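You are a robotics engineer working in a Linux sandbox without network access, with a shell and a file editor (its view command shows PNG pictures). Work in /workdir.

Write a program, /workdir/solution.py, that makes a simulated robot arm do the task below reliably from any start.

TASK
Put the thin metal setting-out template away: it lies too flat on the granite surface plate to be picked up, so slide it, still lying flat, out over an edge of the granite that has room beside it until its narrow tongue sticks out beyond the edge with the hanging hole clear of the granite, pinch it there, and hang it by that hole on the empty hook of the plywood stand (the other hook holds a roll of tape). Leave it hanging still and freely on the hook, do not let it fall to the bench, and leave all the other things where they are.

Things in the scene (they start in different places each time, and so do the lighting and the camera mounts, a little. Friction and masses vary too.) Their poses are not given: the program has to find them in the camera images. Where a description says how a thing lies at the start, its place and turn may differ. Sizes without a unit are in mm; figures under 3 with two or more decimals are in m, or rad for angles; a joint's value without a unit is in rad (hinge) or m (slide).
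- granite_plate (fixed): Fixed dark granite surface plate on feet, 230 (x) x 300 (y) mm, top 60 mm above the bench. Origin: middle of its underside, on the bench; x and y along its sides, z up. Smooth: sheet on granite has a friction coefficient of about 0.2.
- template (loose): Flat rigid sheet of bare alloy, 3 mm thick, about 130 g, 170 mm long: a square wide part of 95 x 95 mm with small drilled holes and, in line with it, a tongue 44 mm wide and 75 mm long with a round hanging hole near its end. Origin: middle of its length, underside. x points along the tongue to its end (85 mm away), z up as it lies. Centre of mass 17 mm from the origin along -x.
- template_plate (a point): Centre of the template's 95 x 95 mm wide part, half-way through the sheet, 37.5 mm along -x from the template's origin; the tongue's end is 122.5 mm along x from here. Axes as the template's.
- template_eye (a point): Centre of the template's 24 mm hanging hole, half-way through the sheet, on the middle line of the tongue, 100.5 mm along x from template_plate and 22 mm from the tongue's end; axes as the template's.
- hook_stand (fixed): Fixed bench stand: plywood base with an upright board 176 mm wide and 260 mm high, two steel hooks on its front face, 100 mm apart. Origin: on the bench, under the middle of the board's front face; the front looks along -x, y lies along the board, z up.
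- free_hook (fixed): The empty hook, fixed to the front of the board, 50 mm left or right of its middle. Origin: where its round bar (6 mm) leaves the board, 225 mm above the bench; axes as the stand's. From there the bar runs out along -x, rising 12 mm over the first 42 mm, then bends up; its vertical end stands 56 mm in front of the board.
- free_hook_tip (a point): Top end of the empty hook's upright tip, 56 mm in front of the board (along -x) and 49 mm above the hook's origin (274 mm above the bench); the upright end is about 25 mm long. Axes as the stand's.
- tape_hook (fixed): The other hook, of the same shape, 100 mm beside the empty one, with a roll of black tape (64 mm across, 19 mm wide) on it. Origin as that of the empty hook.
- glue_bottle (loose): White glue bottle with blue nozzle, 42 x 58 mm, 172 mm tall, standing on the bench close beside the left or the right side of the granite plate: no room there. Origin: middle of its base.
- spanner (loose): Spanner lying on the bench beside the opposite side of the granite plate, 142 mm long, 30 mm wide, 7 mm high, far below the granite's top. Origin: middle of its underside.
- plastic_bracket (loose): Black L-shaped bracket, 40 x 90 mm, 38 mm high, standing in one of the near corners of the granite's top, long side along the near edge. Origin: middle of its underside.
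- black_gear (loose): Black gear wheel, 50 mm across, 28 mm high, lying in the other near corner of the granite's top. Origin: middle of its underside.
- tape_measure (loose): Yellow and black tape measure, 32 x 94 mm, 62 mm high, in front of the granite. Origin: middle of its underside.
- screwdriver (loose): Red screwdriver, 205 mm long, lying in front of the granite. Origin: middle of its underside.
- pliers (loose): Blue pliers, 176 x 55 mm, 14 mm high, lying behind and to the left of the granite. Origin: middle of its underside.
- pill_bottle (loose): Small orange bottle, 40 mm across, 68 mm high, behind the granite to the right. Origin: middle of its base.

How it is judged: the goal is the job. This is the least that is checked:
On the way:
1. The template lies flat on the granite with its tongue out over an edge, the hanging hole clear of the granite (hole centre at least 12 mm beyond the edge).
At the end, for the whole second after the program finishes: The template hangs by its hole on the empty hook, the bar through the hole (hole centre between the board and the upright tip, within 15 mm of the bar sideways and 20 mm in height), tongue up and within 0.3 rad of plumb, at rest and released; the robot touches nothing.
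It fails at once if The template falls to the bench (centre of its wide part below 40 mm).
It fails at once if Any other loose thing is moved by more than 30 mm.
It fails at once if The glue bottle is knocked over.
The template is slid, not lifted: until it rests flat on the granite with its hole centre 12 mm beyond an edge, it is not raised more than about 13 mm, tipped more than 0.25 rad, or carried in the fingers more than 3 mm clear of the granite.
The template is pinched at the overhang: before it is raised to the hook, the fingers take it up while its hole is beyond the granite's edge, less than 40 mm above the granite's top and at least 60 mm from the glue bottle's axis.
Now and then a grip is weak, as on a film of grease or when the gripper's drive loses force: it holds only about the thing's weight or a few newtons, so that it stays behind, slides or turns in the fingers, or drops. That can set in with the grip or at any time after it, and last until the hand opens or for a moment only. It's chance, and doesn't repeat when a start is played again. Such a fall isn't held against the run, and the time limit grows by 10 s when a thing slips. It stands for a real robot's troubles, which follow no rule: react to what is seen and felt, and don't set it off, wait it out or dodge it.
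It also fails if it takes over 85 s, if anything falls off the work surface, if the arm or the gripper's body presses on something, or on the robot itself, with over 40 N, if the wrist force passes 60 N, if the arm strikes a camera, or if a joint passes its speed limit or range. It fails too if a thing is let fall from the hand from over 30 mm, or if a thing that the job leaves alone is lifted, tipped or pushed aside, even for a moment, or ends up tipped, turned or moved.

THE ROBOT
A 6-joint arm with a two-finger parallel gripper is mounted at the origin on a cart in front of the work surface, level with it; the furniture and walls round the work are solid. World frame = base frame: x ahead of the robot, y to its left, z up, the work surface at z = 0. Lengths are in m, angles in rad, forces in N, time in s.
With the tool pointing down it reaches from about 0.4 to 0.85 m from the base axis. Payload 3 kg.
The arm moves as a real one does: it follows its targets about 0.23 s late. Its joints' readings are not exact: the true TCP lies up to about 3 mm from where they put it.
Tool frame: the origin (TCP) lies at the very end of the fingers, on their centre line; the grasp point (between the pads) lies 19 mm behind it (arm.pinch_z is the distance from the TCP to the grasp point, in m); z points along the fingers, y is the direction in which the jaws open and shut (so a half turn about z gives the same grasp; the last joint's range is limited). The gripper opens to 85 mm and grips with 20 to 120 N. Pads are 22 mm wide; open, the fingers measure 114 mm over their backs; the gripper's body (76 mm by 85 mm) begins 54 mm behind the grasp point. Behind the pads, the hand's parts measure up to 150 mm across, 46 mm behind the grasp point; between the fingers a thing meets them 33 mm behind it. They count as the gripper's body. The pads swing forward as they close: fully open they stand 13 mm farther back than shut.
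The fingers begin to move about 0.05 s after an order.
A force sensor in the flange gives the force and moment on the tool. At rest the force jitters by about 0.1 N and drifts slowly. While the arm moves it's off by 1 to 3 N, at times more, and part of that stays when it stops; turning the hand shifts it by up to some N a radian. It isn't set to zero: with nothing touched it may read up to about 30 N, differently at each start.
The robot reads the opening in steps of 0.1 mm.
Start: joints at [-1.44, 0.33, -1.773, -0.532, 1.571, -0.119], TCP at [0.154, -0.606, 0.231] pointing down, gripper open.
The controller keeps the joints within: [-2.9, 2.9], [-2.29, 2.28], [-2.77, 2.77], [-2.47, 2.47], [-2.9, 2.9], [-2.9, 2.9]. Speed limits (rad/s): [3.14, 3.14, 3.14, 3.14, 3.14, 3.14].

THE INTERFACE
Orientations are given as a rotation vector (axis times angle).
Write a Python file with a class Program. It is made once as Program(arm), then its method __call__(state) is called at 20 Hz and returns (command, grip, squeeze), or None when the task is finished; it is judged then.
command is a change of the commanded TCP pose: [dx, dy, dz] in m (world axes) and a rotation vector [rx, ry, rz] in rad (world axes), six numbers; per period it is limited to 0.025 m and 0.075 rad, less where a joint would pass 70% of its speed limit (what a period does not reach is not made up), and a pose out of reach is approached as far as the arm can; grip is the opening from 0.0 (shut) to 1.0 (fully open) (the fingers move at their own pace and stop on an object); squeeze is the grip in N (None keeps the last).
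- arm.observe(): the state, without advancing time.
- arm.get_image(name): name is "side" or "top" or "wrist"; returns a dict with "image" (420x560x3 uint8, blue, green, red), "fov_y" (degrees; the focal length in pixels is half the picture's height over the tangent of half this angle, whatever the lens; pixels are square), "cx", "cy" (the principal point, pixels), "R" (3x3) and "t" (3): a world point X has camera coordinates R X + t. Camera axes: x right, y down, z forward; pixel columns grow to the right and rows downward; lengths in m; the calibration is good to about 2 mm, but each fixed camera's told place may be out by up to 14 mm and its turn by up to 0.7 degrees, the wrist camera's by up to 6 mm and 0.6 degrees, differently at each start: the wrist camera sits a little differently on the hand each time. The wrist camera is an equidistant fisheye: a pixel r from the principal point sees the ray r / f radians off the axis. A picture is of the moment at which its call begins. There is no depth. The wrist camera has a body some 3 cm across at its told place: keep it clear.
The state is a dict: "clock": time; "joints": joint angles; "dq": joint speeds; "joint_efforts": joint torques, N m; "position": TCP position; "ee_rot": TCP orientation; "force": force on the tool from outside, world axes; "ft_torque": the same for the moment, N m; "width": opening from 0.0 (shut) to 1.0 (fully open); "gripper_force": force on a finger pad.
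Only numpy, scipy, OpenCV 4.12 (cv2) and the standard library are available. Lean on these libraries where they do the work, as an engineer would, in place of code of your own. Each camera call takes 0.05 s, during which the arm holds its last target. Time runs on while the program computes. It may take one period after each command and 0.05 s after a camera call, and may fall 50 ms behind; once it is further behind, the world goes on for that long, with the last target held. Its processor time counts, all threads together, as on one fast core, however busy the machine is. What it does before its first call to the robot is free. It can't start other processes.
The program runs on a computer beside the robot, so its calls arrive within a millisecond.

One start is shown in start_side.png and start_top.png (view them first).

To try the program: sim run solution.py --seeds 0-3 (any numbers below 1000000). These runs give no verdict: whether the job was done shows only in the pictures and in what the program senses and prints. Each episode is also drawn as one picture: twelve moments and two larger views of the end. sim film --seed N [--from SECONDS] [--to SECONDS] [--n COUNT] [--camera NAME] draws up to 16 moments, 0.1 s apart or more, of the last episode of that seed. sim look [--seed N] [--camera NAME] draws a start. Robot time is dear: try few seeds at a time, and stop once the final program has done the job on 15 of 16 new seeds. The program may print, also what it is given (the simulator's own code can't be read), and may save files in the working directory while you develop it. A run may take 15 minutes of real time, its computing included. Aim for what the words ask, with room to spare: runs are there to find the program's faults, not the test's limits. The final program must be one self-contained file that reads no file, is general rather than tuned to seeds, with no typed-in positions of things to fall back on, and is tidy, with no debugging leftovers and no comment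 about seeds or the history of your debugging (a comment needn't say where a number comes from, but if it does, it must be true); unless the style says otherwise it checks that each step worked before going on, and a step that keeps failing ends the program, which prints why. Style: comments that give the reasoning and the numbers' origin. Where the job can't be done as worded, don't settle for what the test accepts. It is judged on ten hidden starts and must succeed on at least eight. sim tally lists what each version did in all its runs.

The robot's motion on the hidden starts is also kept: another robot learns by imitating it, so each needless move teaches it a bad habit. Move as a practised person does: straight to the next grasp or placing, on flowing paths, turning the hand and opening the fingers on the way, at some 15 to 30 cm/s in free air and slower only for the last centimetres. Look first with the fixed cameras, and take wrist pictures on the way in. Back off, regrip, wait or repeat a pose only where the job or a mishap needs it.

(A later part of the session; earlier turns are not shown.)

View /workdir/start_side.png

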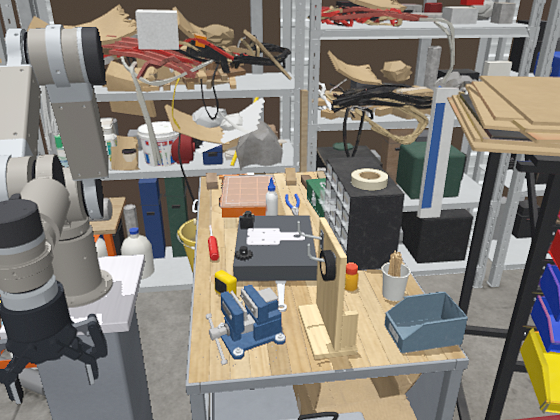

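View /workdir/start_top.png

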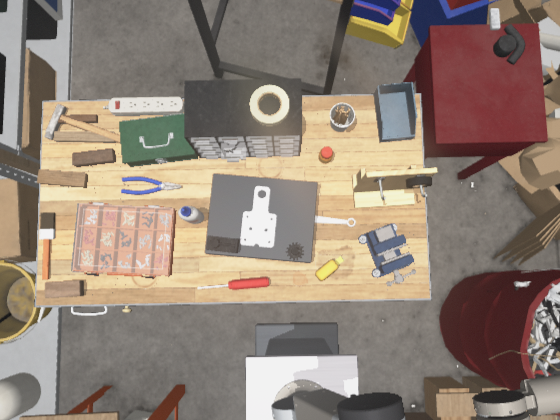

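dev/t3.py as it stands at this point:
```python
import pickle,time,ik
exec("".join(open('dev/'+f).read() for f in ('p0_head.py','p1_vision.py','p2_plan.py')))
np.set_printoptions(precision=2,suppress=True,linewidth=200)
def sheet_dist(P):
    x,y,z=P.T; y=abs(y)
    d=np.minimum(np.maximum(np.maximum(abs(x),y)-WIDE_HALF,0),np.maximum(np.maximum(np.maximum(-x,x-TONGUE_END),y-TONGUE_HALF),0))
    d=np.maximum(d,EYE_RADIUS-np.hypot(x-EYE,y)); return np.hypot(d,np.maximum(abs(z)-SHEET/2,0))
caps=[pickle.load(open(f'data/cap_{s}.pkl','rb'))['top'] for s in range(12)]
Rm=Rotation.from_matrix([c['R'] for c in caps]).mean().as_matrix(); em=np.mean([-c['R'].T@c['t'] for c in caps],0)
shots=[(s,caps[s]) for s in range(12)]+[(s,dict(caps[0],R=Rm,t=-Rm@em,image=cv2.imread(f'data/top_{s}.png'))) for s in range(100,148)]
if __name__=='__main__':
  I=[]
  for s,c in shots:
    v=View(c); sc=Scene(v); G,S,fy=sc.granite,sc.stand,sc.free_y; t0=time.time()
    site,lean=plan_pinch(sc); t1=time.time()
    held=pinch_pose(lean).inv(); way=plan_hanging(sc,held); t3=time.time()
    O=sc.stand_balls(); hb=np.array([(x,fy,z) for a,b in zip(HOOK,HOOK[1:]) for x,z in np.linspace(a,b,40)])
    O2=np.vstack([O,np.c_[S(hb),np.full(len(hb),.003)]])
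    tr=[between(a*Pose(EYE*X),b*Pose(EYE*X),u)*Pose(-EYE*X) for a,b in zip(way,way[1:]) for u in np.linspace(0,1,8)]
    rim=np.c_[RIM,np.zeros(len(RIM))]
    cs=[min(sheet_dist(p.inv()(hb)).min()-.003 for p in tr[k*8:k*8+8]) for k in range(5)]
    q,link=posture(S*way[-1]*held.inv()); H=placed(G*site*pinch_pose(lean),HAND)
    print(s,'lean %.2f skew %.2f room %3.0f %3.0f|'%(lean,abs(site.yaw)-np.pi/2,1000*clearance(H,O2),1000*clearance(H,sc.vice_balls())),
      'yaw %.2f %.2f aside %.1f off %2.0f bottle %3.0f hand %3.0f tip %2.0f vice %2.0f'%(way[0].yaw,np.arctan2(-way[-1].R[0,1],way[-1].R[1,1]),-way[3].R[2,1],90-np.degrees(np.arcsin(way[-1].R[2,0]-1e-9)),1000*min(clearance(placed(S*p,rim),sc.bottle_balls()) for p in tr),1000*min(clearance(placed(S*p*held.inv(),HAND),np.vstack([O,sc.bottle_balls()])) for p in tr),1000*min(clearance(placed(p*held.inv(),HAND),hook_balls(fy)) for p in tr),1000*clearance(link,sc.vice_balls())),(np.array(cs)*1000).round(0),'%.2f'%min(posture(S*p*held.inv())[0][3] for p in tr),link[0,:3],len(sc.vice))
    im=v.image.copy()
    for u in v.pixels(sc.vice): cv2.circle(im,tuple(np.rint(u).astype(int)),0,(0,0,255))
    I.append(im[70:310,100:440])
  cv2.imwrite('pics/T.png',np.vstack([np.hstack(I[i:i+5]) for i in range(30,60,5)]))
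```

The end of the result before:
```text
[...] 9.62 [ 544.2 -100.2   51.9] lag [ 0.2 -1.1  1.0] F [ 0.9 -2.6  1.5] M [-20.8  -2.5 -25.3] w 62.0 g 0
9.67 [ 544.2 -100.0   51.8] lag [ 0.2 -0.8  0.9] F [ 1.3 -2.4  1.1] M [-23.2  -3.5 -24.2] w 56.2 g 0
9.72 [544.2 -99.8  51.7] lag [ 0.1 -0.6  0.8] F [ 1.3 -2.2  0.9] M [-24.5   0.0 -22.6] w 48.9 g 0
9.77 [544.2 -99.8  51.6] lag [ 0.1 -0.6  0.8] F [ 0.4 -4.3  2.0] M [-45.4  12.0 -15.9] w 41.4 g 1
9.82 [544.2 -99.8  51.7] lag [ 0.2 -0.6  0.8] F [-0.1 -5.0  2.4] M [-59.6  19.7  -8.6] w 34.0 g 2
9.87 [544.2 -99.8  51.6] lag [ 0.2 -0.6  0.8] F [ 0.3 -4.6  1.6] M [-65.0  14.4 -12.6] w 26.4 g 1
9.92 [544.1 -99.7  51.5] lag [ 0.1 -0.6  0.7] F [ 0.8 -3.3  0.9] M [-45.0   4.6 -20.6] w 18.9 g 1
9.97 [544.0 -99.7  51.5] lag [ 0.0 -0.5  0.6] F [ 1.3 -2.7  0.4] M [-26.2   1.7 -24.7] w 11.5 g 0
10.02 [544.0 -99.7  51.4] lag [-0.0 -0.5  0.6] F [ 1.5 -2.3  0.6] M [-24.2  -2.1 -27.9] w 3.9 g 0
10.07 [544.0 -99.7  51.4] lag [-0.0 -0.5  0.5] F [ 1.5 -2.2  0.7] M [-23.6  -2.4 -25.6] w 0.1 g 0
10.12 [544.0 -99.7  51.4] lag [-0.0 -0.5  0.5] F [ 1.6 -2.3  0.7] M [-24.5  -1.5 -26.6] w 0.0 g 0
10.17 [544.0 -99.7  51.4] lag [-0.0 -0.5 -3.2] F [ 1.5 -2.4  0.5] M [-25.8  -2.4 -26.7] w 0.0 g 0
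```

```bash
cd /workdir; cat > dev/dyn.py <<'E'
import pickle,sys
exec("".join(open('dev/'+f).read() for f in ('p0_head.py','p1_vision.py','p2_plan.py')))
np.set_printoptions(precision=1,suppress=True,linewidth=220,floatmode='fixed')
def load(s):
    log,pics=pickle.load(open(f'data/log_{s}.pkl','rb'))
    t=np.array([l['clock'] for l in log]); Q=np.array([l['joints'] for l in log]); C=np.array([posture(Pose(l['cp'],l['cR']))[0] for l in log])
    return log,t,Q,C
def plot(t,series,name,h=260,w=1900):
    im=np.full((h*len(series),w,3),255,'u1')
    for k,(lab,ys) in enumerate(series):
        lo=min(y.min() for y in ys); hi=max(y.max() for y in ys); Yp=lambda y:k*h+h-10-(y-lo)/(hi-lo+1e-12)*(h-20); Xp=lambda x:(x-t[0])/(t[-1]-t[0])*(w-1)
        cv2.line(im,(0,int(Yp(0))),(w,int(Yp(0))),(180,180,180)) if lo<0<hi else 0
        for x in np.arange(np.ceil(t[0]),t[-1]): cv2.line(im,(int(Xp(x)),k*h),(int(Xp(x)),k*h+h),(220,220,220)); cv2.putText(im,'%d'%x,(int(Xp(x)),k*h+h-2),0,.4,(0,0,0))
        for y,c in zip(ys,((255,0,0),(0,150,0),(0,0,255),(0,0,0))): cv2.polylines(im,[np.c_[Xp(t),Yp(y)].astype('i4')],0,c,1,cv2.LINE_AA)
        cv2.putText(im,'%s %.2f..%.2f'%(lab,lo,hi),(5,k*h+15),0,.6,(0,0,0))
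    cv2.imwrite(name,im)
if __name__=='__main__':
    log,t,Q,C=load(5); V=np.array([l['dq'] for l in log]); E=np.array([l['joint_efforts'] for l in log])
    for l,q,c,e in zip(log,Q,C,E):
        if 4.4<l['clock']<6.3 or 6.9<l['clock']<8: print('%.2f'%l['clock'],'cmd',(c-Q[t.searchsorted(4.6)])[:4]*1000,'act',(q-Q[t.searchsorted(4.6)])[:4]*1000,'tau',e[:4],'%.0f'%(l['force'][2]-log[0]['force'][2]))
    from scipy.signal import lfilter
    tt=np.arange(0,t[-1],.005); idx=np.searchsorted(t,tt+1e-9)-1; free=(t<4.4)|(t>8.2)
    ser=[]
    for j in range(6):
        def sim(p):
            u=np.interp(tt-p[0],tt,C[idx,j])-Q[0,j]
            for T in p[1:3]: a=np.exp(-.005/T); u=lfilter([1-a],[1,-a],u)
            return np.interp(t,tt,u)+Q[0,j]-p[3]*np.tanh(V[:,j]/.02)
        r=least_squares(lambda p:(sim(p)-Q[:,j])[free],[.05,.1,.05,0],bounds=([0,.002,.002,-1],1)); print(j,r.x*1000,'total %.0f'%(r.x[:3].sum()*1000),'rms %.2f'%(np.std(r.fun)*1000))
        ser.append(('q%d resid mrad, v'%(j+1),[(Q[:,j]-sim(r.x))*1000,V[:,j]*5]))
    plot(t,ser,'pics/p.png')
E
python3 dev/dyn.py
```

View /workdir/pics/p.png

```text
4.42 cmd [ 0.6  5.5  0.4 -0.2] act [-0.1 -8.2  0.2 11.6] tau [ 15.5  -5.8  -3.6 -13.4] 1
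4.47 cmd [ 0.6  7.6  0.4 -2.3] act [-0.1 -5.8  0.0  9.2] tau [ 15.5  -5.8  -3.6 -13.5] 1
4.52 cmd [ 0.6  9.7  0.3 -4.5] act [-0.0 -3.5 -0.1  6.9] tau [ 15.5  -5.8  -3.7 -13.5] 1
4.57 cmd [ 0.6 -3.0  0.7  8.6] act [ 0.0 -1.7 -0.0  3.3] tau [ 15.6  -0.6  -4.3 -10.7] 13
4.62 cmd [ 0.6 -3.5  0.7  9.1] act [0.0 0.0 0.0 0.0] tau [15.6  2.7 -4.6 -9.2] 22
4.67 cmd [ 0.6 -3.9  0.7  9.5] act [-0.0  1.0 -0.0 -2.2] tau [15.6  0.2 -4.5 -8.0] 22
4.72 cmd [ 0.6 -4.3  0.8  9.9] act [ 0.0  1.0 -0.0 -2.2] tau [ 15.6 -13.1  -4.3  -6.1] 21
4.77 cmd [ 0.6 -4.7  0.8 10.4] act [-0.0  1.0 -0.0 -2.2] tau [ 15.6 -23.7  -4.1  -3.6] 21
4.82 cmd [ 0.6 -5.1  0.8 10.8] act [ 0.0  1.0 -0.0 -2.2] tau [ 15.6 -31.7  -4.0  -1.3] 21
4.87 cmd [ 0.6 -5.5  0.8 11.2] act [-0.0  1.0 -0.0 -2.2] tau [ 15.6 -37.9  -3.9   0.6] 21
4.92 cmd [ 0.6 -6.0  0.8 11.6] act [-0.0  1.0 -0.0 -2.2] tau [ 15.6 -42.9  -3.8   2.1] 22
4.97 cmd [ 0.6 -6.4  0.8 12.1] act [-0.0  1.0 -0.0 -2.2] tau [ 15.6 -47.0  -3.7   3.4] 22
5.02 cmd [ 0.6 -6.8  0.8 12.5] act [-0.0  1.0 -0.0 -2.2] tau [ 15.6 -50.5  -3.7   4.5] 21
5.07 cmd [ 0.8 -6.5  2.9 14.3] act [-0.0  1.0 -0.0 -2.2] tau [ 15.6 -53.7  -3.6   5.5] 22
5.12 cmd [ 1.3 -5.6  7.0 17.5] act [ 0.0  1.0 -0.0 -2.2] tau [ 15.6 -56.6  -3.5   6.4] 21
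5.17 cmd [ 2.0 -4.0 13.2 22.0] act [-0.0  1.0 -0.0 -2.2] tau [ 15.9 -58.5  -2.2   7.5] 21
5.22 cmd [ 3.0 -1.6 21.4 27.9] act [-0.0  0.6  0.0 -1.3] tau [ 16.6 -51.9   2.0   6.7] 20
5.27 cmd [ 4.1  1.3 31.7 35.3] act [-0.0  0.2  0.1 -0.2] tau [ 17.9 -48.7  10.1   8.1] 27
5.32 cmd [ 5.2  4.1 42.6 43.3] act [0.2 0.0 0.4 0.9] tau [ 16.2 -43.2  18.4  10.3] 34
5.37 cmd [ 5.9  6.7 51.9 50.0] act [0.9 0.0 3.2 4.5] tau [ 15.5 -33.3  20.8   8.2] 27
5.42 cmd [ 6.3  9.3 59.7 55.2] act [ 1.7  0.1  7.9 10.6] tau [ 15.8 -20.8  24.9   5.3] 13
5.47 cmd [ 6.4 11.9 65.9 58.9] act [ 2.5  0.2 13.8 18.0] tau [15.7 -6.9 29.0  2.2] -1
5.52 cmd [ 6.2 13.9 70.5 61.5] act [ 3.4  0.7 21.1 24.6] tau [15.4 -5.0 28.5  2.2] -0
5.57 cmd [ 5.2 15.3 73.4 63.0] act [ 4.1  2.4 29.1 30.2] tau [15.4 -5.8 28.1  2.4] -0
5.62 cmd [ 3.9 16.6 76.0 64.3] act [ 4.7  4.6 36.8 35.5] tau [15.4 -6.3 28.0  2.2] -1
5.67 cmd [ 2.2 17.8 78.5 65.5] act [ 5.1  6.8 43.7 40.2] tau [15.3 -6.8 27.9  2.1] -1
5.72 cmd [ 0.2 18.9 80.7 66.6] act [ 5.1  8.9 49.7 44.0] tau [14.4 -7.0 27.9  2.1] 1
5.77 cmd [-2.6 20.2 83.2 67.9] act [ 5.1 10.8 54.6 47.1] tau [11.3 -7.2 28.0  2.1] 0
5.82 cmd [-6.2 21.4 85.9 69.3] act [ 5.1 12.5 58.9 49.7] tau [ 6.9 -7.3 28.0  2.1] 2
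5.87 cmd [-10.0  22.9  89.1  71.0] act [ 5.1 14.0 62.5 51.8] tau [ 0.9 -7.4 28.2  2.1] 0
5.92 cmd [-14.2  24.5  92.5  72.9] act [ 5.1 15.4 65.7 53.6] tau [-7.0 -7.4 28.3  2.1] 0
5.97 cmd [-18.8  26.1  96.0  74.8] act [ 5.1 16.8 68.8 55.3] tau [-16.7  -7.5  28.4   2.1] 0
6.02 cmd [-23.6  27.8  99.7  76.8] act [ 4.4 18.2 71.8 57.0] tau [-16.9  -7.4  28.6   2.1] -0
6.07 cmd [-28.5  29.3 103.0  78.6] act [ 2.1 19.6 74.9 58.7] tau [-16.6  -7.5  28.6   2.1] 0
6.12 cmd [-33.4  30.7 105.8  80.0] act [-1.0 21.1 78.1 60.4] tau [-16.5  -7.6  28.6   2.1] -1
6.17 cmd [-38.5  31.8 108.0  81.0] act [-4.6 22.6 81.4 62.3] tau [-16.4  -7.7  28.6   2.1] 0
6.22 cmd [-43.8  32.8 109.9  81.9] act [-8.7 24.1 84.8 64.1] tau [-16.3  -7.9  28.6   2.1] 0
6.27 cmd [-49.2  33.8 111.6  82.6] act [-13.1  25.6  88.0  65.9] tau [-16.3  -8.0  28.5   2.1] -1
6.92 cmd [-153.4   30.8   95.7   69.8] act [-96.6  33.2 102.9  72.3] tau [-17.5 -15.1   8.2  -3.7] 5
6.97 cmd [-162.2   30.0   93.1   67.9] act [-105.1   33.2  102.9   72.3] tau [-17.4 -19.3   1.3  -5.8] 5
7.02 cmd [-171.1   29.2   90.5   66.1] act [-113.7   33.2  102.9   72.3] tau [-17.4 -23.7  -6.1  -8.1] 5
7.07 cmd [-178.4   28.4   88.4   64.9] act [-122.3   33.2  102.1   72.2] tau [-17.9 -28.3  -6.5 -10.6] 13
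7.12 cmd [-184.3   27.4   86.8   64.2] act [-130.8   33.1  100.6   71.0] tau [-19.1 -33.1  -8.9  -9.3] 20
7.17 cmd [-188.7   26.5   85.7   64.0] act [-139.4   33.1   98.6   68.5] tau [-19.1 -38.0  -9.8  -8.2] 24
7.22 cmd [-191.7   25.6   84.9   64.1] act [-147.6   33.1   96.7   66.4] tau [-19.2 -43.1 -11.1  -7.2] 29
7.27 cmd [-193.2   24.7   84.6   64.7] act [-155.2   33.1   95.0   64.5] tau [-19.4 -48.4 -12.4  -6.3] 33
7.32 cmd [-193.2   23.9   84.6   65.6] act [-161.9   33.0   93.6   63.0] tau [-19.5 -48.9 -13.3  -5.6] 37
7.37 cmd [-193.2   23.1   84.6   66.4] act [-167.7   32.2   92.0   62.4] tau [-18.9 -47.9 -12.5  -6.2] 33
7.42 cmd [-193.2   22.4   84.6   67.1] act [-172.3   31.4   90.7   62.3] tau [-18.5 -48.4 -12.2  -6.3] 33
7.47 cmd [-193.2   21.7   84.7   67.8] act [-175.7   30.7   89.7   62.3] tau [-18.3 -49.7 -11.5  -6.1] 30
7.52 cmd [-193.2   21.2   84.7   68.4] act [-178.1   30.0   88.9   62.3] tau [-18.1 -51.3 -10.8  -5.5] 26
7.57 cmd [-193.2   20.7   84.7   68.8] act [-179.8   29.4   88.3   62.4] tau [-17.9 -52.8  -9.9  -4.8] 24
7.62 cmd [-193.2   20.4   84.7   69.2] act [-181.0   28.9   87.7   62.4] tau [-17.6 -54.5  -9.1  -3.9] 20
7.67 cmd [-193.2   20.2   84.7   69.5] act [-181.7   28.5   87.3   62.4] tau [-17.4 -56.0  -8.3  -3.0] 18
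7.72 cmd [-193.2   20.0   84.7   69.6] act [-182.3   28.1   87.0   62.5] tau [-17.2 -57.3  -7.6  -2.2] 15
7.77 cmd [-193.2   19.9   84.8   69.8] act [-182.7   27.8   86.7   62.5] tau [-16.9 -58.5  -7.0  -1.5] 13
7.82 cmd [-193.2   19.8   84.8   69.8] act [-182.9   27.6   86.5   62.5] tau [-16.6 -59.5  -6.5  -0.8] 11
7.87 cmd [-193.2   11.8   85.1   78.2] act [-183.1   27.3   86.3   62.5] tau [-16.4 -60.2  -6.0  -0.3] 10
7.97 cmd [-193.2    3.7   85.6   86.7] act [-183.3   27.0   86.0   62.6] tau [-16.4 -61.5  -5.5   0.5] 8
0 [ 65.5 107.4  74.2   6.4] total 247 rms 2.70
1 [79.9 88.7 88.7  3.0] total 257 rms 3.51
2 [76.7 85.6 85.6  5.8] total 248 rms 2.89
3 [74.0 87.5 87.5  3.6] total 249 rms 2.45
4 [117.5 150.3   3.2  -0.2] total 271 rms 1.96
5 [ 76.8 112.1  66.2   2.5] total 255 rms 2.26
```

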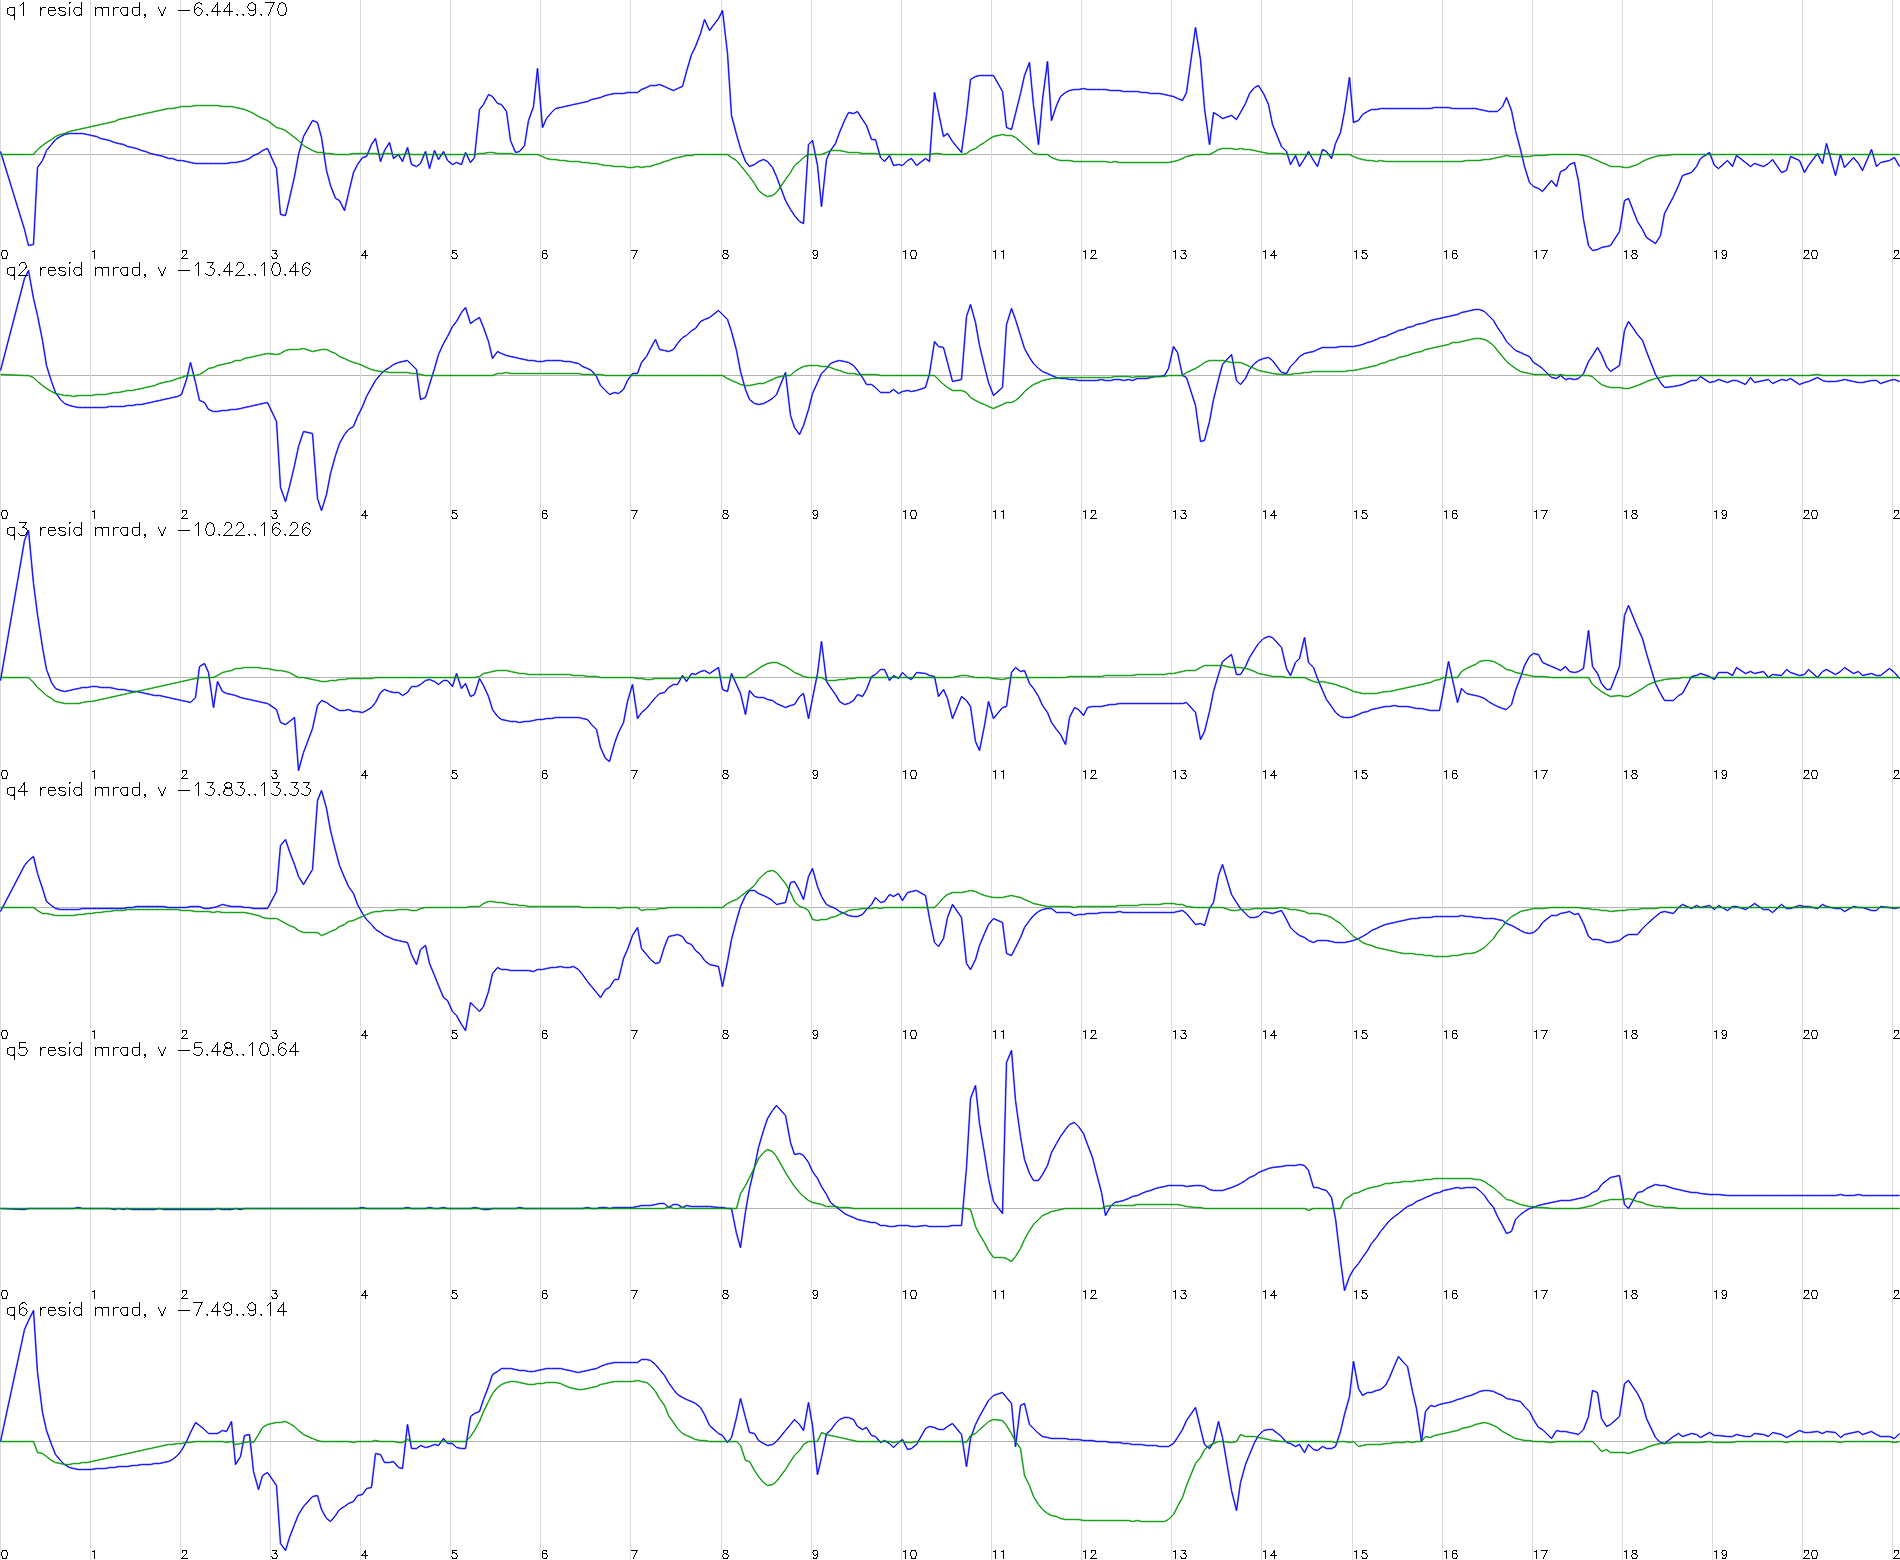

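```bash
cd /workdir; cat > dev/dyn2.py <<'E'
from dyn import *
from scipy.signal import lfilter
log,t,Q,C=load(5); V=np.array([l['dq'] for l in log]); E=np.array([l['joint_efforts'] for l in log])
# commands take effect when the call returns: the time of the next call less one period
ts=np.r_[t[1:]-.05,t[-1]]
tt=np.arange(0,t[-1],.0025); idx=np.searchsorted(ts,tt+1e-9)-1
def filt(j,p):
    c=np.where(idx>=0,C[idx,j],Q[0,j]); u=np.interp(tt-p[0],tt,c,left=Q[0,j])-Q[0,j]
    for T in p[1:3]: a=np.exp(-.0025/T); u=lfilter([1-a],[1,-a],u)
    return np.interp(t,tt,u)+Q[0,j]
def res(p):
    o=[]
    for j in range(6):
        m=abs(V[:,j])>.05; o.append((filt(j,p)-Q[:,j]-p[3+j]*np.sign(V[:,j]))[m])
    return np.concatenate(o)
r=least_squares(res,[.05,.1,.05]+[.005]*6,loss='soft_l1',f_scale=.002); print(r.x*1000)
plot(t,[('q%d err mrad (blue), v*10 (green), tau/4'%(j+1),[(filt(j,r.x)-Q[:,j])*1000,V[:,j]*10,E[:,j]/4]) for j in range(6)],'pics/p.png',h=300)
E
python3 dev/dyn2.py
```

View /workdir/pics/p.png

```text
[71.7 88.0 88.0  6.7  3.4  5.4  3.1  6.0  3.0]
```

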